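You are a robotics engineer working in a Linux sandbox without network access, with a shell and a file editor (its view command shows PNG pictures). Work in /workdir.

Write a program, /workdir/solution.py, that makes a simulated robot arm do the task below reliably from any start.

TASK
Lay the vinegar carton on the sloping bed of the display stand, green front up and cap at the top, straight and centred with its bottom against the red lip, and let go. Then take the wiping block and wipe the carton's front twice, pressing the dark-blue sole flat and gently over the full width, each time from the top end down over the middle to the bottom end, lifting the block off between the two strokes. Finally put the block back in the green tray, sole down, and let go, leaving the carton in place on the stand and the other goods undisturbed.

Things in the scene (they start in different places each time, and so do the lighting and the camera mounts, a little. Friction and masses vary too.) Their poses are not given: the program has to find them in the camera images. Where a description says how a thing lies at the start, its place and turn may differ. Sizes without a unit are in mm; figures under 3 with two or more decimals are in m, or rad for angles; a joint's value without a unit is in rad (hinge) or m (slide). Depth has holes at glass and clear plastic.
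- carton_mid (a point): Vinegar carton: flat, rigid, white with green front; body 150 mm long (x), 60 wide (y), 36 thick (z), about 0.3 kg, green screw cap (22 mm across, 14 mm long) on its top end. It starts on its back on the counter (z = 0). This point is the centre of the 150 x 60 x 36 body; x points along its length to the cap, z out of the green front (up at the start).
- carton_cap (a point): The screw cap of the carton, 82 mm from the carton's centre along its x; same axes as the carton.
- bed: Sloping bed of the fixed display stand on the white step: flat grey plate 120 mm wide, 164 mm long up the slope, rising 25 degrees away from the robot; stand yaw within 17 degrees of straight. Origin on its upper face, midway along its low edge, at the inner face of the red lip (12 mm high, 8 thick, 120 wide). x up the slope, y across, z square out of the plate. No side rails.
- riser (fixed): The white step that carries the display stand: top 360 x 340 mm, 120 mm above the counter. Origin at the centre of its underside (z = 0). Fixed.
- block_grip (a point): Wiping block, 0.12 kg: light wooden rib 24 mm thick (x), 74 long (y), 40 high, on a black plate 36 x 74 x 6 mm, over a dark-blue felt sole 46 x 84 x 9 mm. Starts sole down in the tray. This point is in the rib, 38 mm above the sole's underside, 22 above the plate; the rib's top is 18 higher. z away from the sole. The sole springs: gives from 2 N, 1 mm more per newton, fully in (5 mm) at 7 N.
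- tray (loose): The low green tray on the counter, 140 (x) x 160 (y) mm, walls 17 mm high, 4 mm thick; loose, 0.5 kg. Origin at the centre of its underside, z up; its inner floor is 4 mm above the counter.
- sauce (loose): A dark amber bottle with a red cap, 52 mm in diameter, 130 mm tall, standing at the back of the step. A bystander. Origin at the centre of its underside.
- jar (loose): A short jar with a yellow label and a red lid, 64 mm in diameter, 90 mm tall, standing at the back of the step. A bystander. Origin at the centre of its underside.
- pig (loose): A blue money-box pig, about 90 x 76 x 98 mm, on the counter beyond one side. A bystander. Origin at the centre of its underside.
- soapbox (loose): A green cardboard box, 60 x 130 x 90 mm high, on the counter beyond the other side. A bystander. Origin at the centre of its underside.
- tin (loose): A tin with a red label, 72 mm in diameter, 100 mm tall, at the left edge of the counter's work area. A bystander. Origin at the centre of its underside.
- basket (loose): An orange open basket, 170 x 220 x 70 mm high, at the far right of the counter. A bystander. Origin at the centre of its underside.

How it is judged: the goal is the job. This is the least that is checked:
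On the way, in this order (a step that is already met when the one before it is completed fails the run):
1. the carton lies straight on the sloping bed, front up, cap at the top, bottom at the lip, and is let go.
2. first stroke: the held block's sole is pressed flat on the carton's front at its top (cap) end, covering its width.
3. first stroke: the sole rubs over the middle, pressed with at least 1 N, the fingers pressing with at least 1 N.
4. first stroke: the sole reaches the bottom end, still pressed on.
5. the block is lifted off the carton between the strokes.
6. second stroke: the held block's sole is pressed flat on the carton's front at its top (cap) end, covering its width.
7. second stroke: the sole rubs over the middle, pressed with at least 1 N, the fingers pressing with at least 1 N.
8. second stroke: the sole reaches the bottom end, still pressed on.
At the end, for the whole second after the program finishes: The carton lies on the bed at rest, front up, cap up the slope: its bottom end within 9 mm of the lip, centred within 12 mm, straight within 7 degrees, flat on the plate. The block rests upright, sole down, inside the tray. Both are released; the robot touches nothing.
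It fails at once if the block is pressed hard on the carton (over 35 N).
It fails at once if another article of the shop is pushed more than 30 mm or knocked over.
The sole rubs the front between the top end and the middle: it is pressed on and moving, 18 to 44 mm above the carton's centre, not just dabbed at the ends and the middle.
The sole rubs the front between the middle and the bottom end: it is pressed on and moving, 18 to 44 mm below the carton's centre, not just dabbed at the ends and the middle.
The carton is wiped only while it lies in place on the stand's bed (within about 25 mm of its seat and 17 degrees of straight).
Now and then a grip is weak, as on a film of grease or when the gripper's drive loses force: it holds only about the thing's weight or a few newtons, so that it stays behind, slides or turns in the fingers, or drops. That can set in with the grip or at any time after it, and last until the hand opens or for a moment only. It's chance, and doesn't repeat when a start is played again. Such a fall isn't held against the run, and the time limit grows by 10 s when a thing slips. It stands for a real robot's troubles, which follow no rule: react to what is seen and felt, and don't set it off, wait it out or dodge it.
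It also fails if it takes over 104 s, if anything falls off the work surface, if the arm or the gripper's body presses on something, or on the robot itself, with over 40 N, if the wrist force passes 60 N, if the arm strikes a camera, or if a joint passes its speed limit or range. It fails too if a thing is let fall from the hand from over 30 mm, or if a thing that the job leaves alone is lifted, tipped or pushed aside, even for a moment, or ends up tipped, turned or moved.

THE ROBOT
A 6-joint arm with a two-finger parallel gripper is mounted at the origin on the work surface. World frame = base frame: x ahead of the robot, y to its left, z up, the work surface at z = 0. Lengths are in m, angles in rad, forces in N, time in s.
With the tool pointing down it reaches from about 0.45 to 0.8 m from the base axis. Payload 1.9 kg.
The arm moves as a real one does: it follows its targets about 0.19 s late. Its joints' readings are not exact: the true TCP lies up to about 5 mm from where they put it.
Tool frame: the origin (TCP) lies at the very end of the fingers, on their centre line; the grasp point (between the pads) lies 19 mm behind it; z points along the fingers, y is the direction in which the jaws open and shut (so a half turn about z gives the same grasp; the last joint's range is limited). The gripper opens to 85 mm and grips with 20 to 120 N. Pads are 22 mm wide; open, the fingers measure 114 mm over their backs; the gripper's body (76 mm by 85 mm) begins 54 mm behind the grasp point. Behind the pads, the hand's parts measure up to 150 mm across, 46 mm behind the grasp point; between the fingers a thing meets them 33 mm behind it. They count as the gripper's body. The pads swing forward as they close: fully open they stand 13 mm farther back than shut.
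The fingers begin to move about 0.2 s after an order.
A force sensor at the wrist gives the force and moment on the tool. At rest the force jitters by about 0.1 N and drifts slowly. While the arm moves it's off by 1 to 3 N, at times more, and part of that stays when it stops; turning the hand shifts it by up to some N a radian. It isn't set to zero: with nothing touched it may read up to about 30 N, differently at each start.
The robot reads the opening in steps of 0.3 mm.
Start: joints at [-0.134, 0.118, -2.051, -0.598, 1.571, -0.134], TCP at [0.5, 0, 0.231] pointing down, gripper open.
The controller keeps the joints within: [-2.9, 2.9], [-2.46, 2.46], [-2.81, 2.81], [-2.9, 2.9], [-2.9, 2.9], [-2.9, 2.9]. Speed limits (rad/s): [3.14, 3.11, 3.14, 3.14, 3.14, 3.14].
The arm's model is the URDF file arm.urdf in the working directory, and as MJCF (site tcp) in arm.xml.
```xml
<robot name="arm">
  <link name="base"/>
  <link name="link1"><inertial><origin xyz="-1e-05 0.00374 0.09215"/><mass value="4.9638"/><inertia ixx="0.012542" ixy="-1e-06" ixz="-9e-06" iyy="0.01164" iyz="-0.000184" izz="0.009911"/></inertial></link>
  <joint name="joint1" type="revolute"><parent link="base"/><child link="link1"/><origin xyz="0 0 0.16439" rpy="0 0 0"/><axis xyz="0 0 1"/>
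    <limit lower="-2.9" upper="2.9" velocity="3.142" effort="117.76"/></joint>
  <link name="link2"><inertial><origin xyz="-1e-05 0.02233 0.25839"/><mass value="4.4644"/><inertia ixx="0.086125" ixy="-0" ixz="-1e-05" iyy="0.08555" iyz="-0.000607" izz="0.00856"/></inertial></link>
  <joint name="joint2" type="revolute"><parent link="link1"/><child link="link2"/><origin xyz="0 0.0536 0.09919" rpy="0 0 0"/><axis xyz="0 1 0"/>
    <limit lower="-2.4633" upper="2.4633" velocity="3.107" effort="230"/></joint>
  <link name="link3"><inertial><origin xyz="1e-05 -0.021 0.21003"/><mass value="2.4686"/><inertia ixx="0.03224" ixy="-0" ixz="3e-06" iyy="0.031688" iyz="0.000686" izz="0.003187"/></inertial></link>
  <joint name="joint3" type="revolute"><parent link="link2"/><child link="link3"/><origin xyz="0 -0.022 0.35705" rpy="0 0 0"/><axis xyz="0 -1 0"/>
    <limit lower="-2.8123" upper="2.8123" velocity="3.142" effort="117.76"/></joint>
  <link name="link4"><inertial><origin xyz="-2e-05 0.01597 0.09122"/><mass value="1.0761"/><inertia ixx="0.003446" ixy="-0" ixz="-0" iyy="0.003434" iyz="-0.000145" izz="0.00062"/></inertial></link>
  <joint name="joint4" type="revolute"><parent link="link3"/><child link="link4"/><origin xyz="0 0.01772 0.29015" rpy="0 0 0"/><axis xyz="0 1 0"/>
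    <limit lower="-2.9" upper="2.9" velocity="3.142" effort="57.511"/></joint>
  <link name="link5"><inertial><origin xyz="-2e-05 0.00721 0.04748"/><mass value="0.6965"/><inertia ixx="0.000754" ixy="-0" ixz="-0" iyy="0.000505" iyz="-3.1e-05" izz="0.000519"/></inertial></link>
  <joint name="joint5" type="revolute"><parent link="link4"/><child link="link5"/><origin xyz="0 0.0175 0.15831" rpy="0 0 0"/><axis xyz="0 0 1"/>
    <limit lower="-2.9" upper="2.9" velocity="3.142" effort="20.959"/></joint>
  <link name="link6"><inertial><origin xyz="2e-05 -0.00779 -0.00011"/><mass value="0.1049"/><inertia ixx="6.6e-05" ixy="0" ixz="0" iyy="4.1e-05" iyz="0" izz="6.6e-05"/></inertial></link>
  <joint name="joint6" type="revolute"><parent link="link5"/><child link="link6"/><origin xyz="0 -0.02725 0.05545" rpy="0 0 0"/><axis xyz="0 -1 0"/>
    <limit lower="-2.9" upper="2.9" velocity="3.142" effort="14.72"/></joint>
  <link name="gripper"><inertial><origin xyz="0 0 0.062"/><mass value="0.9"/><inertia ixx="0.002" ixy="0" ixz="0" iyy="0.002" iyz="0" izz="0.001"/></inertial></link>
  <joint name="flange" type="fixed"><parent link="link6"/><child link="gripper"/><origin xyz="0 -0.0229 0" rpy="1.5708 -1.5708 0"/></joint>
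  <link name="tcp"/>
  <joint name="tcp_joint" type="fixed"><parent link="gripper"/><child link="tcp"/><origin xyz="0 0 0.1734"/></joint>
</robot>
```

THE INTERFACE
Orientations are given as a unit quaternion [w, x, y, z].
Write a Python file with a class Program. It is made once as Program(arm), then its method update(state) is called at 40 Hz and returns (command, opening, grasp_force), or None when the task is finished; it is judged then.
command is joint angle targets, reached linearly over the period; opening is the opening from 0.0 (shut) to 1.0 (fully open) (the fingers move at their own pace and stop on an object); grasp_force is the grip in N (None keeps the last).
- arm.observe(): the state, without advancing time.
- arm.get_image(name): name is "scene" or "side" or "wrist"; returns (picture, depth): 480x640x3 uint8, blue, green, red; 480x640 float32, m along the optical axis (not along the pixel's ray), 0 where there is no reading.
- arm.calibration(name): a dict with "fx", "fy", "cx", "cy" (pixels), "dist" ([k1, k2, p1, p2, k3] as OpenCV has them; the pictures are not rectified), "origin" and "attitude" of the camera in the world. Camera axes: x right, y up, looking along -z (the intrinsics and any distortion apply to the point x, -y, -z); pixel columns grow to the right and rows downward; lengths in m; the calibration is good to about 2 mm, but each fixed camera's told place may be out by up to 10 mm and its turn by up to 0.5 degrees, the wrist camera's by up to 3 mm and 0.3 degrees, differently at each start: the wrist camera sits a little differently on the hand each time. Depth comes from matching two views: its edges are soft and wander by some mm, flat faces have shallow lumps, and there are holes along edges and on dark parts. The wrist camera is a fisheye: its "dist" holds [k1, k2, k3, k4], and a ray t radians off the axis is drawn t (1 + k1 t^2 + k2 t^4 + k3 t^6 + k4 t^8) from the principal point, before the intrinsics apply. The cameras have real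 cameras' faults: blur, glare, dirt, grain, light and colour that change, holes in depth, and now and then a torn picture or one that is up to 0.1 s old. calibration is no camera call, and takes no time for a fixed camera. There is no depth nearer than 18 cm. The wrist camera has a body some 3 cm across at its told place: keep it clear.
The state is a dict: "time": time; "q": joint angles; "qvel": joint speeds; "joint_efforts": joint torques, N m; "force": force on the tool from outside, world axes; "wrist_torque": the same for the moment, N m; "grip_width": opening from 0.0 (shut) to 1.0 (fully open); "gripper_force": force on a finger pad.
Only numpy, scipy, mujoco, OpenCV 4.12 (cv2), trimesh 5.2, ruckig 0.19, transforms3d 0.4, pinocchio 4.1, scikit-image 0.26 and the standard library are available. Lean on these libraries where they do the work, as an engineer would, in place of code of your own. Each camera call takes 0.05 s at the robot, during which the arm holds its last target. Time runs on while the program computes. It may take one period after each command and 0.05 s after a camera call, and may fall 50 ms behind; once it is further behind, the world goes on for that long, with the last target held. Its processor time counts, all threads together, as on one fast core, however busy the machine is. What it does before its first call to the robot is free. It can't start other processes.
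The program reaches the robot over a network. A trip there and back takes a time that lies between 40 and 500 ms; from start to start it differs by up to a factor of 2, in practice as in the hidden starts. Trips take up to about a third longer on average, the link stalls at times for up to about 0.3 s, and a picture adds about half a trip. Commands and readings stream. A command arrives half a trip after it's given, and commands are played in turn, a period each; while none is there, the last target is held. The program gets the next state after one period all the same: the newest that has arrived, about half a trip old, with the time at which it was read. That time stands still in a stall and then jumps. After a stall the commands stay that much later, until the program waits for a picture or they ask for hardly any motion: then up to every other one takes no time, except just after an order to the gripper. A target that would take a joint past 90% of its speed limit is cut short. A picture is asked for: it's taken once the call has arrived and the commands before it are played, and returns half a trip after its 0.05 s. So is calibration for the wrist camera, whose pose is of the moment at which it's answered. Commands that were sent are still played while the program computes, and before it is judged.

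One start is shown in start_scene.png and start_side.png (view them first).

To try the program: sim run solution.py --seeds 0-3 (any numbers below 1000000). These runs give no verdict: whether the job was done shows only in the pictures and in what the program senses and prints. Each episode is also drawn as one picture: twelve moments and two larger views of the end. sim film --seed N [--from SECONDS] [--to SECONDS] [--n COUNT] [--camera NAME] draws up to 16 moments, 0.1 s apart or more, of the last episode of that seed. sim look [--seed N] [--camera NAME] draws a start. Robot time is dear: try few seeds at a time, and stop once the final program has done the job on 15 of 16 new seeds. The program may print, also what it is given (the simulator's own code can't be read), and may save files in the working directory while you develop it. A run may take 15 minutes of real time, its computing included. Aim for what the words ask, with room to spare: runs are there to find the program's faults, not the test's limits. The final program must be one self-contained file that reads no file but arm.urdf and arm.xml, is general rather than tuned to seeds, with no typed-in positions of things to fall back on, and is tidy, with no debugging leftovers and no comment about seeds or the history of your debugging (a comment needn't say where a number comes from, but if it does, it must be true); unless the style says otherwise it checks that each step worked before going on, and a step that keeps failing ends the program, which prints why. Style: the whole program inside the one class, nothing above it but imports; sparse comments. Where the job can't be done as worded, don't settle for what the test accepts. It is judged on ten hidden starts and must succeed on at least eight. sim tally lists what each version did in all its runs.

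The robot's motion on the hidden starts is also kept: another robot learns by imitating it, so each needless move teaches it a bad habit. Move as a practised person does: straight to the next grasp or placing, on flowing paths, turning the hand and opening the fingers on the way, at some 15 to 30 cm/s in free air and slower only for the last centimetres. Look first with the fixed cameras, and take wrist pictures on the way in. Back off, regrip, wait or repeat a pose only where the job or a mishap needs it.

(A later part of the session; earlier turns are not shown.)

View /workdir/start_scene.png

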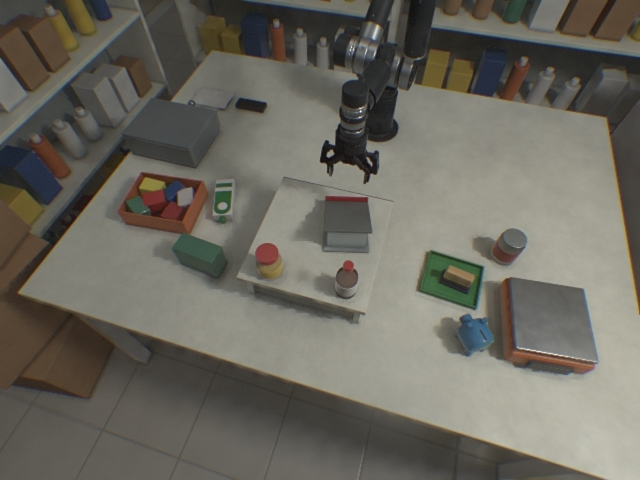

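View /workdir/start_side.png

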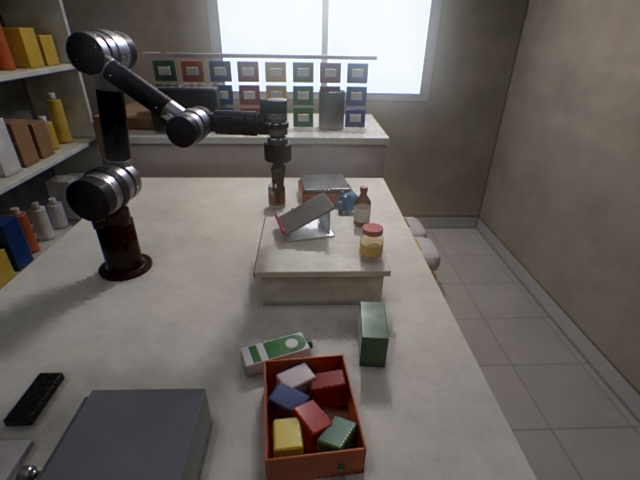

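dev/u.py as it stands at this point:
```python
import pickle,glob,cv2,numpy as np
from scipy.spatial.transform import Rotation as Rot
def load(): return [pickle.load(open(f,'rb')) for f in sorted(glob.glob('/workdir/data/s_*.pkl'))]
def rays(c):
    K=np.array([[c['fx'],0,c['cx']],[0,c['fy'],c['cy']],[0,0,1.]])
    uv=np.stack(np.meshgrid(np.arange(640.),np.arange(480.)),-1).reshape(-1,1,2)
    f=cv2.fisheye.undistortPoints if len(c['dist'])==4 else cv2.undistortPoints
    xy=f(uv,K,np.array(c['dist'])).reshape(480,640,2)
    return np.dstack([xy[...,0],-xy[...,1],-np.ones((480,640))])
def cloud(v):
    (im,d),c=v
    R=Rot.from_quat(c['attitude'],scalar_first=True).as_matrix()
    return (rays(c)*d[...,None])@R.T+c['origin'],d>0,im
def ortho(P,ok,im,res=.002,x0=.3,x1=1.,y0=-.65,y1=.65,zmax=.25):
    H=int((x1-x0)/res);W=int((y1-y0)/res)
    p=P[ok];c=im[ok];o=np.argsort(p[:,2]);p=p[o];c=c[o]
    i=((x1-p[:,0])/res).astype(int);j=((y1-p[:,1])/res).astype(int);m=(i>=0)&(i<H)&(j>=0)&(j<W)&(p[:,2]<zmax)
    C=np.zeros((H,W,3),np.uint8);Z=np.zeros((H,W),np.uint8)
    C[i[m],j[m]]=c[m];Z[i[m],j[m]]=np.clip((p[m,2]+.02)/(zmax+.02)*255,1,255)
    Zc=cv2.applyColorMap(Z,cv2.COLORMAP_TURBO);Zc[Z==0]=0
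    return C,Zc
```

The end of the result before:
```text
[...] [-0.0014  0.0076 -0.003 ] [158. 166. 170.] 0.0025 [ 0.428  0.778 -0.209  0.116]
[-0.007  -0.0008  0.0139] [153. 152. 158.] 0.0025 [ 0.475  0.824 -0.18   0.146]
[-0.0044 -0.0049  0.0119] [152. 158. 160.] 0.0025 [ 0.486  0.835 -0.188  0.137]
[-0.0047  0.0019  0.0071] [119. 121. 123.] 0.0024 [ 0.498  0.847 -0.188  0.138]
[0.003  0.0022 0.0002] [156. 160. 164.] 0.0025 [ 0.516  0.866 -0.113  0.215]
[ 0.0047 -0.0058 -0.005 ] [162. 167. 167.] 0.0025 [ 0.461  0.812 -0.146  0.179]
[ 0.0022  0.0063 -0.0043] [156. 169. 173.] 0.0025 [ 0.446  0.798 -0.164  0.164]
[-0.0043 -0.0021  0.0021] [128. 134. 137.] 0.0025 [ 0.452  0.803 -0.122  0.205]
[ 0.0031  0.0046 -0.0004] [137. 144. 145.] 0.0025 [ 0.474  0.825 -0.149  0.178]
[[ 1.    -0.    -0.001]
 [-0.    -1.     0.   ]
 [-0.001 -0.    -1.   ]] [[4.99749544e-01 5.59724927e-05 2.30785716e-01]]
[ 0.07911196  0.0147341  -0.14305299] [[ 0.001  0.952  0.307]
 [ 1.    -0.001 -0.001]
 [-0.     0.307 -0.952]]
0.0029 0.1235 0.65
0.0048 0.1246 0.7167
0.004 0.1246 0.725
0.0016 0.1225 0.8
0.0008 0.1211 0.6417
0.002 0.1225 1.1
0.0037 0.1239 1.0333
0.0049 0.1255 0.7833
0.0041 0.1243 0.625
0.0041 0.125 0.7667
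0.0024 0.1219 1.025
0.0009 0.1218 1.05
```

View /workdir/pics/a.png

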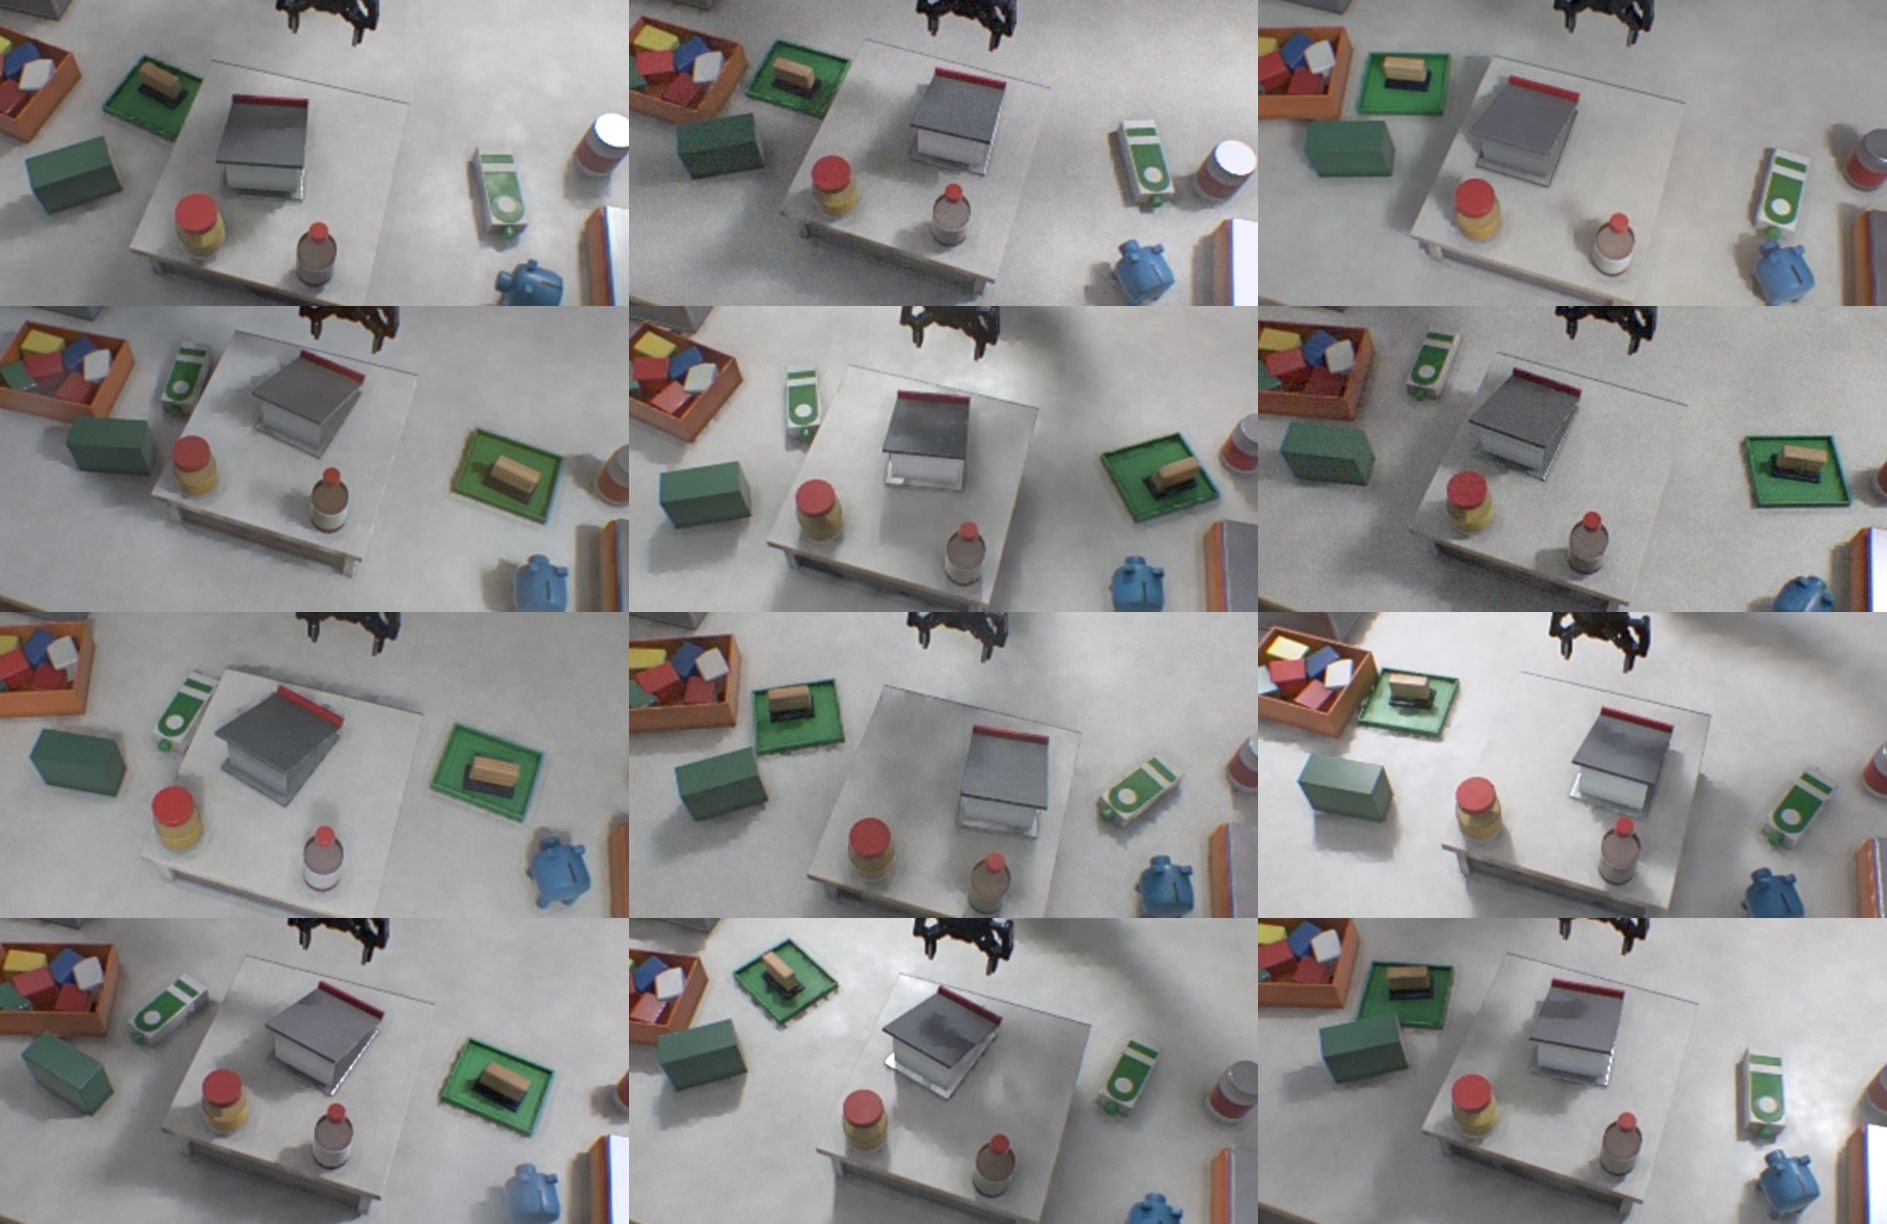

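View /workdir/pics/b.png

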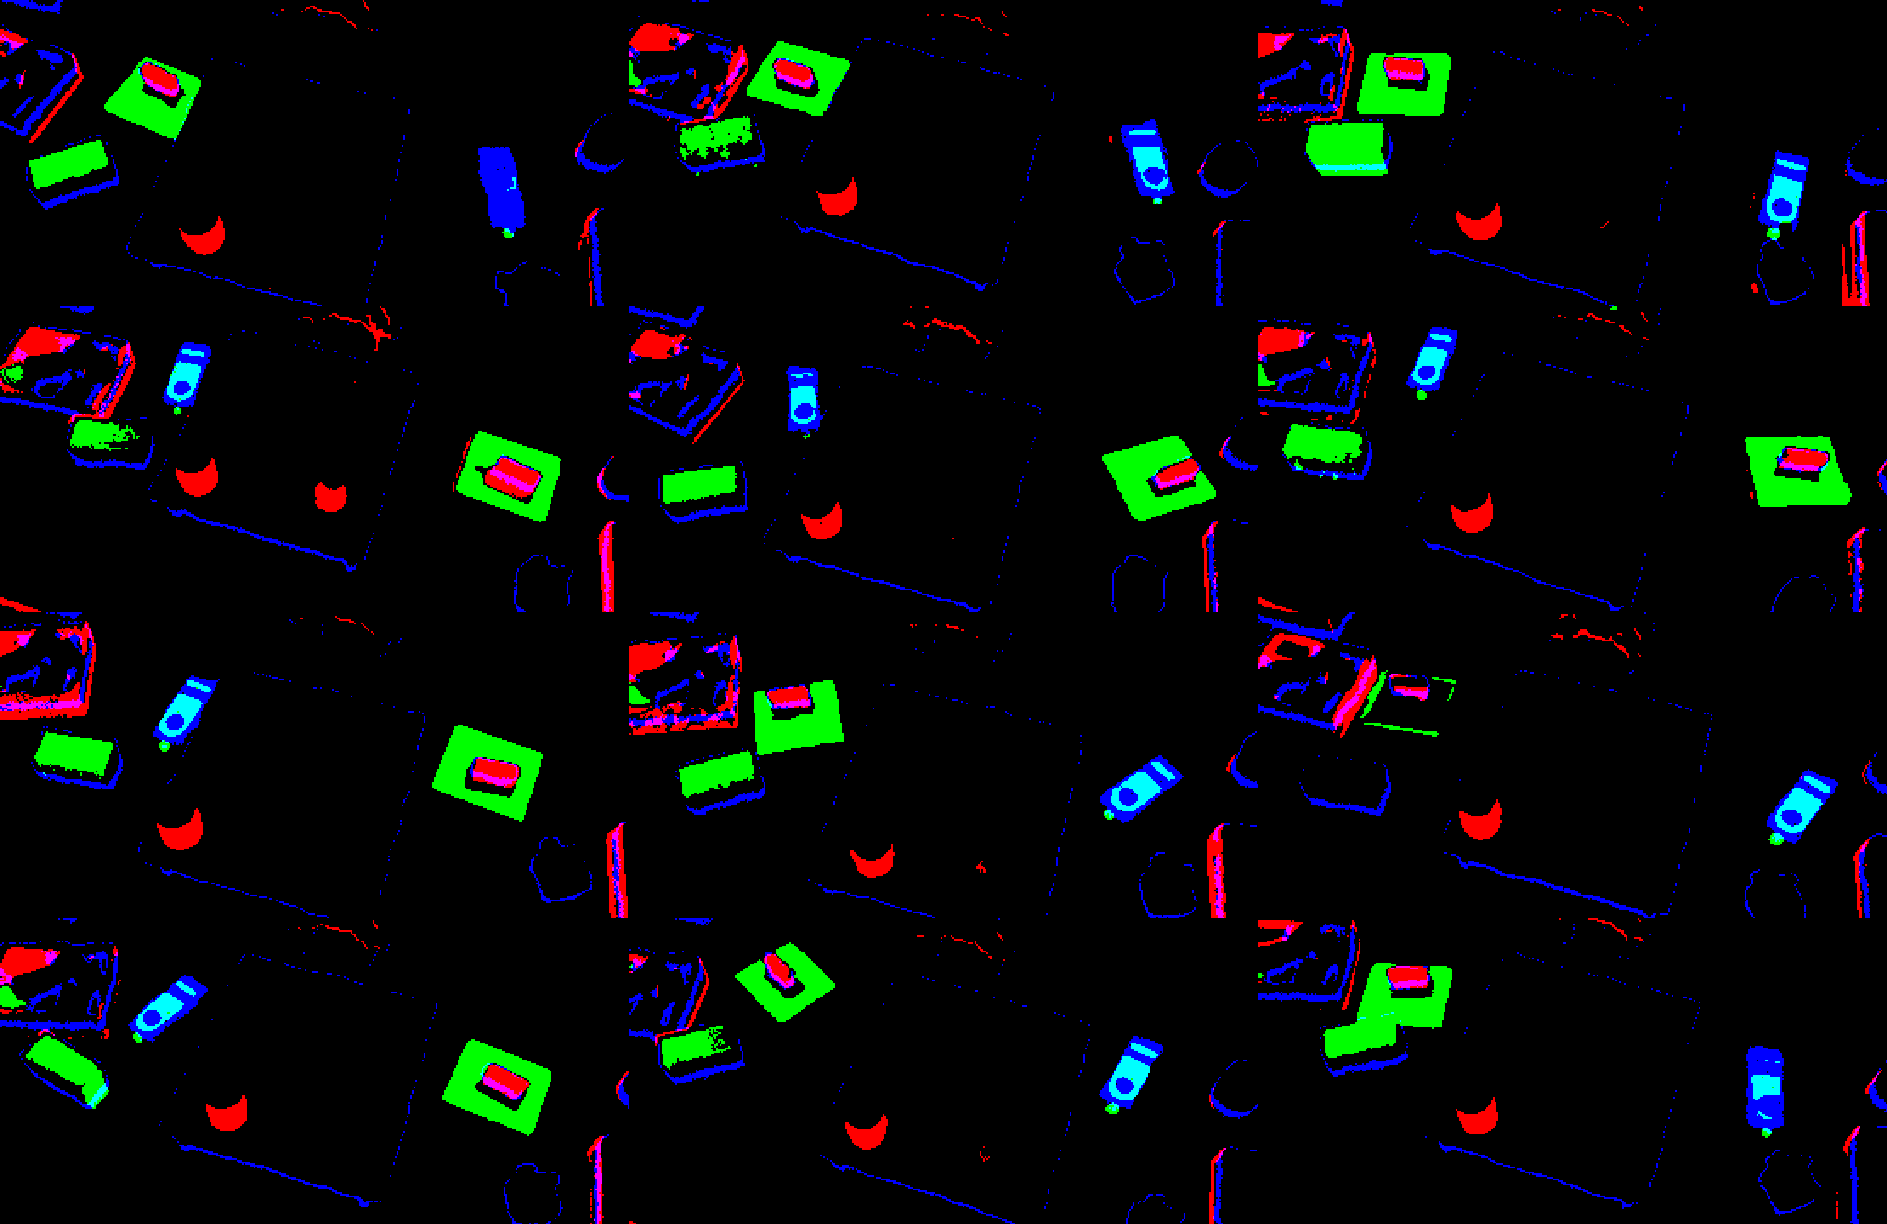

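```bash
cd /workdir; cat > dev/explore.py <<'E'
import numpy as np, cv2, mujoco, pickle, time, sys
from scipy.spatial.transform import Rotation as Rot
sys.path.insert(0,'/workdir/dev')
from u import cloud
F=np.diag([1.,-1,-1])
def mat(v):
    T=np.eye(4);T[:3,:3]=(Rot.from_rotvec([v[3],v[4],0])*Rot.from_rotvec([0,0,v[5]])).as_matrix();T[:3,3]=v[:3];return T
def vec(T):
    n=T[:3,2];a=np.cross([0,0,1],n);t=a/np.sinc(np.arccos(np.clip(n[2],-1,1))/np.pi)
    R=Rot.from_rotvec(-t).as_matrix()@T[:3,:3]
    return np.r_[T[:3,3],t[:2],np.arctan2(R[1,0],R[0,0])]
def tr(x=0,y=0,z=0,yaw=0): return mat([x,y,z,0,0,yaw])
class Program:
    def __init__(s,arm):
        s.arm=arm;s.m=mujoco.MjModel.from_xml_path('/workdir/arm.xml');s.d=mujoco.MjData(s.m)
        s.st=arm.observe();s.q=s.st['q'].copy();s.raw=vec(s.fk(s.q));s.w=np.hanning(14)[1:-1];s.w/=s.w.sum();s.hist=[s.raw]*12
        s.op=1.;s.gf=60;s.log=[];s.pics=[];s.tag='';s.g=s.run()
    def fk(s,q):
        s.d.qpos[:]=q;mujoco.mj_kinematics(s.m,s.d);T=np.eye(4);T[:3,:3]=s.d.site_xmat[0].reshape(3,3)@F;T[:3,3]=s.d.site_xpos[0];return T
    def ik(s,T,q):
        J=np.zeros((6,6))
        for _ in range(3):
            C=s.fk(q);mujoco.mj_comPos(s.m,s.d);mujoco.mj_jacSite(s.m,s.d,J[:3],J[3:],0)
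            e=np.r_[T[:3,3]-C[:3,3],Rot.from_matrix(T[:3,:3]@C[:3,:3].T).as_rotvec()]
            q=q+J.T@np.linalg.solve(J@J.T+1e-5*np.eye(6),e)
        return q
    def update(s,st):
        s.st=st
        try: next(s.g)
        except StopIteration:
            pickle.dump((s.log,s.pics),open(f'/workdir/data/e_{time.time_ns()}.pkl','wb'));return None
        s.hist=s.hist[1:]+[s.raw];v=s.w@np.array(s.hist);s.q=s.ik(mat(v),s.q)
        s.log.append(dict(st,cmd=v,act=vec(s.fk(st['q'])),tag=s.tag,op=s.op))
        return s.q,s.op,s.gf
    def go(s,T,sp,stop=None):
        a=s.raw;b=vec(T);n=int(max(np.linalg.norm(b[:3]-a[:3])/sp,np.linalg.norm(b[3:]-a[3:])/1.2)*40)+1
        for i in range(n):
            s.raw=a+(b-a)*(i+1)/n;yield
            if stop and stop(): s.raw=s.w@np.array(s.hist);s.hist=[s.raw]*12;return
    def wait(s,t):
        for _ in range(int(t*40)): yield
    def pic(s,n,tag):
        v=(s.arm.get_image(n),s.arm.calibration(n));s.pics.append((tag,n,v,s.arm.observe()));return v
    def isl(s,P,m,L,W):
        m=cv2.morphologyEx(m.astype(np.uint8),cv2.MORPH_CLOSE,np.ones((3,3)))&m.astype(np.uint8)|m.astype(np.uint8)
        m=cv2.morphologyEx(m,cv2.MORPH_OPEN,np.ones((2,2)))
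        n,lab,stt,_=cv2.connectedComponentsWithStats(m);best=(9,None)
        for i in range(1,n):
            if stt[i,4]<80: continue
            p=P[lab==i];c,(a,b),an=cv2.minAreaRect(p[:,:2].astype(np.float32));an=np.radians(an)
            if a<b:a,b,an=b,a,an+np.pi/2
            e=abs(a-L)+abs(b-W)
            if e<best[0]:best=(e,(c,(an+np.pi/2)%np.pi-np.pi/2,np.median(p[:,2]),a,b))
        print(best);return best[1]
    def run(s):
        P,ok,im=cloud(s.pic('scene','start'));ok&=(P[...,0]>.35)&(P[...,0]<.8)&(abs(P[...,1])<.45)
        z=P[...,2]-np.median(P[ok&(P[...,2]<.025)][:,2])
        c,yaw,*_=s.isl(P,ok&(abs(z-.036)<.008),.15,.06)
        b,byaw,*_=s.isl(P,ok&(abs(z-.055)<.012),.074,.026)
        P,ok,im=cloud(s.pic('wrist','start'));im=im.astype(float)
        p=P[ok&(im[...,2]>1.6*im[...,1]+5)&(P[...,2]>.14)&(P[...,2]<.18)]
        ax=np.linalg.svd(p[:,:2]-p[:,:2].mean(0),full_matrices=False)[2][0];ax*=np.sign(ax[1]);y=np.arctan2(-ax[0],ax[1])
        B=tr(yaw=y)@mat([0,0,0,0,-np.radians(25),0]);l=p@B[:3,:3];lo,hi=np.percentile(l,[1,99],axis=0);print(hi-lo)
        a=P[ok]@B[:3,:3];k=(abs(a[:,1]-(lo+hi)[1]/2)<.04)&(a[:,0]>hi[0]+.01)&(a[:,0]<hi[0]+.06)&(abs(a[:,2]-hi[2]+.012)<.008)
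        B[:3,3]=B[:3,:3]@[lo[0]+.008,(lo+hi)[1]/2,np.median(a[k,2])];print(vec(B),np.median(a[k,2])-hi[2])
        s.tag='to carton'
        yield from s.go(tr(c[0],c[1],.2,yaw),.25);yield from s.go(tr(c[0],c[1],.14,yaw),.25);yield from s.wait(.8)
        P,ok,im=cloud(s.pic('wrist','carton'));c,yaw,z,*_=s.isl(P,ok&(abs(P[...,2]-.039)<.007),.15,.06)
        C=tr(c[0],c[1],z,yaw);s.tag='down'
        yield from s.go(C@tr(z=.02),.2);yield from s.go(C@tr(z=-.032),.1);yield from s.wait(.4)
        s.tag='close';s.op=0;yield from s.wait(1.2);s.pic('wrist','held0');s.tag='lift'
        yield from s.go(C@tr(z=.19),.2);yield from s.go(B@tr(.079,0,.05),.25);yield from s.go(B@tr(.079,0,.03),.1);yield from s.wait(.8);s.pic('wrist','held1')
        yield from s.go(B@tr(.080,0,.010),.05);yield from s.wait(.5)
        s.tag='touch';f0=s.st['force'];yield from s.go(B@tr(.080,0,-.002),.006,lambda:(s.st['force']-f0)@B[:3,2]>3);yield from s.wait(.6)
        T=mat(s.raw)@tr(z=.0025);s.tag='slide';yield from s.go(T,.02);yield from s.wait(.6);f0=s.st['force']
        yield from s.go(T@tr(x=-.012),.006,lambda:(s.st['force']-f0)@B[:3,0]>3);yield from s.wait(.6)
        s.tag='open';s.op=1;yield from s.wait(1.);yield from s.go(B@tr(.075,0,.14),.2);yield from s.wait(.8);s.pic('wrist','placed');s.pic('scene','placed')
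        side=np.sign(b[1]);byaw=byaw%np.pi if side>0 else byaw%np.pi-np.pi
        s.tag='to block';s.op=.65
        yield from s.go(tr(b[0],b[1],.25,byaw),.25);yield from s.go(tr(b[0],b[1],.15,byaw),.25);yield from s.wait(.8)
        P,ok,im=cloud(s.pic('wrist','block'));b,byaw,z,*_=s.isl(P,ok&(abs(P[...,2]-.063)<.007),.074,.024);byaw=byaw%np.pi if side>0 else byaw%np.pi-np.pi
        K=tr(b[0],b[1],z,byaw);yield from s.go(K@tr(z=.02),.2);yield from s.go(K@tr(z=-.036),.1);yield from s.wait(.4)
        s.tag='close2';s.op=0;yield from s.wait(1.2);s.pic('wrist','bheld0');s.tag='lift2'
        W=lambda x,h:B@tr(.075+x,0,.036+.020+h,side*np.pi/2)
        yield from s.go(K@tr(z=.24),.25);yield from s.go(W(.056,.04),.25);yield from s.go(W(.056,.008),.08);yield from s.wait(.8);s.pic('wrist','bheld1')
        yield from s.wait(.2);f0=s.st['force'];s.tag='press'
        yield from s.go(W(.056,-.01),.008,lambda:(s.st['force']-f0)@B[:3,2]>2);yield from s.wait(.6)
        s.tag='wipe';T=B@tr(x=-.112)@np.linalg.inv(B)@mat(s.raw);yield from s.go(T,.06);yield from s.wait(.8);s.pic('wrist','bheld2');s.tag='back'
        yield from s.go(T@tr(z=.09),.15);yield from s.go(K@tr(z=.24),.25);yield from s.go(K@tr(z=-.028),.2);yield from s.wait(.8);f0=s.st['force'];s.tag='set'
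        yield from s.go(K@tr(z=-.04),.01,lambda:(s.st['force']-f0)[2]>2);s.op=.65;yield from s.wait(1);yield from s.go(K@tr(z=.09),.2);yield from s.wait(.8);s.pic('wrist','end');s.pic('scene','end')
E
sim run dev/explore.py --seeds 0-3; ls pics data
```

```text
seed 0: stopped at 4.88 s: the arm or the gripper's body pressed on something with over 40 N (4.88 s, 0.05 s of it while the program computed)
  peaks (forces smoothed over 0.04 s; joint_speed as a share of its limit): {'wrist_N': 41.28, 'joint_speed': 0.89}
  printed:
    (0.5896635064482689, ((0.9111974239349365, -0.094024658203125), np.float64(0.9003498500042197), np.float64(0.037818770667760127), 0.6857461333274841, 0.11391737312078476))
    (0.5344044953584671, ((0.908077597618103, 0.24563097953796387), np.float64(-0.5231818577296465), np.float64(0.06534611270747115), 0.5581209063529968, 0.07628358900547028))
    [0.00947074 0.11469918 0.0122991 ]
    [ 0.50527095  0.0174712   0.15470363  0.03086759 -0.43523911  0.07080244] -0.012869100201663486
    (0.06937176644802093, ((1.1876939535140991, -1.0408239364624023), np.float64(-0.04700039902409969), np.float64(0.04506487292916933), 0.1304634064435959, 0.010164827108383179))
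seed 1: stopped at 10.49 s: the arm or the gripper's body pressed on something with over 40 N (arm upper on table_c0) (10.49 s)
  peaks (forces smoothed over 0.04 s; joint_speed as a share of its limit): {'wrist_N': 25.04, 'joint_speed': 0.82}
  printed:
    (0.06879983007907867, ((0.7600939273834229, -0.3383755385875702), np.float64(-0.8281653347108127), np.float64(0.028827201018039372), 0.12861131131649017, 0.012588858604431152))
    (0.035107915848493584, ((0.7554987072944641, 0.3692735731601715), np.float64(1.1645719820260414), np.float64(0.05958347630134936), 0.09442558884620667, 0.04068232700228691))
    [0.01281561 0.11551554 0.01278542]
    [ 0.57799922 -0.06124701  0.15179274  0.08777101 -0.42741331  0.20253824] -0.013353758262218532
    (0.09366475030779839, ((0.7079688310623169, -0.4692123234272003), np.float64(0.4066317085470963), np.float64(0.04072456899924952), 0.22366547584533691, 0.04000072553753853))
seed 2: stopped at 4.77 s: the force at the wrist passed 60 N (4.77 s)
  peaks (forces smoothed over 0.04 s; joint_speed as a share of its limit): {'wrist_N': 63.56, 'joint_speed': 0.51}
  printed:
    (0.7913387203216553, ((0.8122755885124207, -0.11079248785972595), np.float64(0.5053262614375336), np.float64(0.029579480882406695), 0.9070488214492798, 0.09428989887237549))
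    (0.00884827002882958, ((0.7400845289230347, 0.38607120513916016), np.float64(1.2903291118606734), np.float64(0.053482163265823945), 0.074522003531456, 0.03432626649737358))
    [0.01534668 0.11609668 0.01231907]
    [ 0.47699826 -0.02556926  0.14974546 -0.07910361 -0.42910198 -0.18230019] -0.012777789615857682
    (0.23821685552597047, ((0.8233322501182556, -0.05172784626483917), np.float64(-1.5698888279308152), np.float64(0.03977211183929996), 0.31763723492622375, 0.1305796205997467))
seed 3: stopped at 9.97 s: the arm or the gripper's body pressed on something with over 40 N (arm upper on table_c0) (9.97 s)
  peaks (forces smoothed over 0.04 s; joint_speed as a share of its limit): {'wrist_N': 3.52, 'joint_speed': 0.77}
  printed:
    (0.6237288275361061, ((0.8357336521148682, 0.27378255128860474), np.float64(-0.2705173787855788), np.float64(0.032880538197852416), 0.7524534463882446, 0.08127538114786148))
    (0.017735428690910337, ((0.5194163918495178, -0.3592231571674347), np.float64(-0.96654924364281), np.float64(0.0536538211332499), 0.06969006359577179, 0.03942549228668213))
    [0.0167532  0.11726111 0.01520302]
    [ 0.55870166 -0.07306346  0.1510468  -0.00414686 -0.43631261 -0.00950404] -0.01329688723157292
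    (0.06608130872249604, ((0.7900213003158569, 0.28185513615608215), np.float64(-0.8157634595675045), np.float64(0.0407624236342746), 0.20332777500152588, 0.07275353372097015))
seed 0 drawn, picture: /workdir/pics/film_16_0.png
seed 1 drawn, picture: /workdir/pics/film_16_1.png
seed 2 drawn, picture: /workdir/pics/film_16_2.png
seed 3 drawn, picture: /workdir/pics/film_16_3.png
4 run
data:
s_1799217157447541765.pkl
s_1799217157638100319.pkl
s_1799217176524746377.pkl
s_1799217176585436905.pkl
s_1799217177090354690.pkl
s_1799217177632779347.pkl
s_1799217184313935446.pkl
s_1799217184316462167.pkl
s_1799217185339978813.pkl
s_1799217185575846486.pkl
s_1799217191191844186.pkl
s_1799217191625404063.pkl

pics:
a.png
all_scene.png
all_side.png
all_wrist.png
b.png
film_16_0.png
film_16_1.png
film_16_2.png
film_16_3.png
o.png
z.png
```

```bash
cd /workdir/dev; python - <<'E'
s=open('explore.py').read()
s=s.replace("        m=cv2.morphologyEx(m.astype(np.uint8),cv2.MORPH_CLOSE,np.ones((3,3)))&m.astype(np.uint8)|m.astype(np.uint8)\n        m=cv2.morphologyEx(m,cv2.MORPH_OPEN,np.ones((2,2)))\n","        m0=m;m=cv2.morphologyEx(cv2.medianBlur(m.astype(np.uint8),3),cv2.MORPH_OPEN,np.ones((3,3)))\n")
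s=s.replace("p=P[lab==i]","p=P[(lab==i)&m0]").replace("print(best);return","print(np.round([best[0],*best[1][0],*best[1][1:]],3));assert best[0]<.035;return")
open('explore.py','w').write(s)
E
python - <<'E'
from explore import *
from u import load
for d in load():
    P,ok,im=cloud(d['scene']);ok&=(P[...,0]>.35)&(P[...,0]<.8)&(abs(P[...,1])<.45)
    z=P[...,2]-np.median(P[ok&(P[...,2]<.025)][:,2])
    Program.isl(0,P,ok&(abs(z-.036)<.008),.15,.06);Program.isl(0,P,ok&(abs(z-.055)<.012),.074,.026);print()
E
```

```text
[0.014 0.557 0.321 0.275 0.034 0.159 0.064]
[ 0.012  0.507 -0.3    1.219  0.056  0.08   0.032]

[0.022 0.466 0.345 0.433 0.045 0.161 0.071]
[ 0.009  0.497 -0.315  1.422  0.063  0.072  0.034]

[ 0.009  0.55   0.347 -0.042  0.033  0.157  0.058]
[ 0.014  0.511 -0.368 -1.382  0.054  0.076  0.039]

[ 0.005  0.477 -0.299  0.142  0.03   0.146  0.059]
[0.009 0.742 0.381 1.186 0.055 0.068 0.029]

[ 0.011  0.493 -0.276  0.406  0.046  0.161  0.06 ]
[ 0.006  0.469  0.405 -0.944  0.066  0.078  0.028]

[ 0.013  0.462 -0.337  0.114  0.046  0.159  0.064]
[ 0.006  0.459  0.358 -1.333  0.064  0.076  0.03 ]

[ 0.006  0.529 -0.263 -0.092  0.039  0.149  0.065]
[0.004 0.688 0.374 0.822 0.063 0.071 0.027]

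[ 0.006  0.522  0.344 -0.627  0.038  0.154  0.063]
[0.007 0.737 0.39  1.186 0.061 0.073 0.031]

[ 0.006  0.522  0.366 -0.407  0.031  0.152  0.056]
[ 0.013  0.482 -0.371 -1.355  0.055  0.075  0.038]

[ 0.009  0.529 -0.292 -0.419  0.031  0.151  0.068]
[0.005 0.728 0.374 1.122 0.056 0.073 0.03 ]

[ 0.013  0.443  0.303 -0.236  0.035  0.16   0.057]
[0.011 0.757 0.374 1.336 0.056 0.069 0.02 ]

[0.016 0.53  0.331 0.143 0.039 0.164 0.062]
[ 0.014  0.517 -0.332 -1.253  0.057  0.069  0.035]
```

```bash
cd /workdir/dev; sed -i 's/ok&(abs(z-.055)<.012),.074/ok\&(abs(z-.055)<.012)\&(im[...,2]>im[...,0]+8.),.074/' explore.py
python - <<'E'
from explore import *
from u import load
for d in load():
    P,ok,im=cloud(d['scene']);ok&=(P[...,0]>.35)&(P[...,0]<.8)&(abs(P[...,1])<.45)
    z=P[...,2]-np.median(P[ok&(P[...,2]<.025)][:,2])
    Program.isl(0,P,ok&(abs(z-.055)<.012)&(im[...,2]>im[...,0]+8.),.074,.026)
E
cd ..; sim run dev/explore.py --seeds 0-1
```

```text
[ 0.012  0.507 -0.3    1.219  0.056  0.08   0.032]
[ 0.009  0.497 -0.315  1.422  0.063  0.072  0.034]
[ 0.014  0.511 -0.368 -1.382  0.054  0.076  0.039]
[0.012 0.51  0.325 1.304 0.053 0.07  0.034]
[ 0.006  0.469  0.405 -0.944  0.066  0.078  0.028]
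[ 0.006  0.459  0.358 -1.333  0.064  0.076  0.03 ]
[ 0.011  0.51   0.279 -1.482  0.062  0.071  0.034]
[ 0.013  0.528 -0.301 -1.048  0.056  0.07   0.036]
[ 0.017  0.481 -0.368 -1.355  0.056  0.07   0.038]
[0.015 0.493 0.315 1.256 0.055 0.07  0.037]
[ 0.012  0.452 -0.377  1.013  0.056  0.085  0.026]
[ 0.014  0.517 -0.332 -1.253  0.057  0.069  0.035]
seed 0: ran (43.98 s, 0.05 s of it while the program computed)
  peaks (forces smoothed over 0.04 s; joint_speed as a share of its limit): {'wrist_N': 23.82, 'joint_speed': 0.28}
  printed:
    [0.022 0.466 0.345 0.433 0.045 0.161 0.071]
    [ 0.009  0.497 -0.315  1.422  0.063  0.072  0.034]
    [0.00978655 0.11469238 0.01232545]
    [ 0.50507079  0.0174284   0.15460032  0.03085062 -0.43524031  0.07076346] -0.012957787173170462
    [0.017 0.472 0.342 0.382 0.04  0.166 0.061]
    [ 0.002  0.51  -0.313  1.525  0.064  0.076  0.025]
seed 1: ran (42.59 s)
  peaks (forces smoothed over 0.04 s; joint_speed as a share of its limit): {'wrist_N': 13.16, 'joint_speed': 0.33}
  printed:
    [0.014 0.557 0.321 0.275 0.034 0.159 0.064]
    [ 0.012  0.507 -0.3    1.219  0.056  0.08   0.032]
    [0.01281561 0.11551554 0.01278542]
    [ 0.57799922 -0.06124701  0.15179274  0.08777101 -0.42741331  0.20253824] -0.013353758262218532
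    [0.006 0.547 0.329 0.285 0.039 0.155 0.061]
    [ 1.000e-03  5.090e-01 -2.960e-01  1.296e+00  6.300e-02  7.500e-02
      2.400e-02]
seed 0 drawn, picture: /workdir/pics/film_18_0.png
seed 1 drawn, picture: /workdir/pics/film_18_1.png
2 run
```

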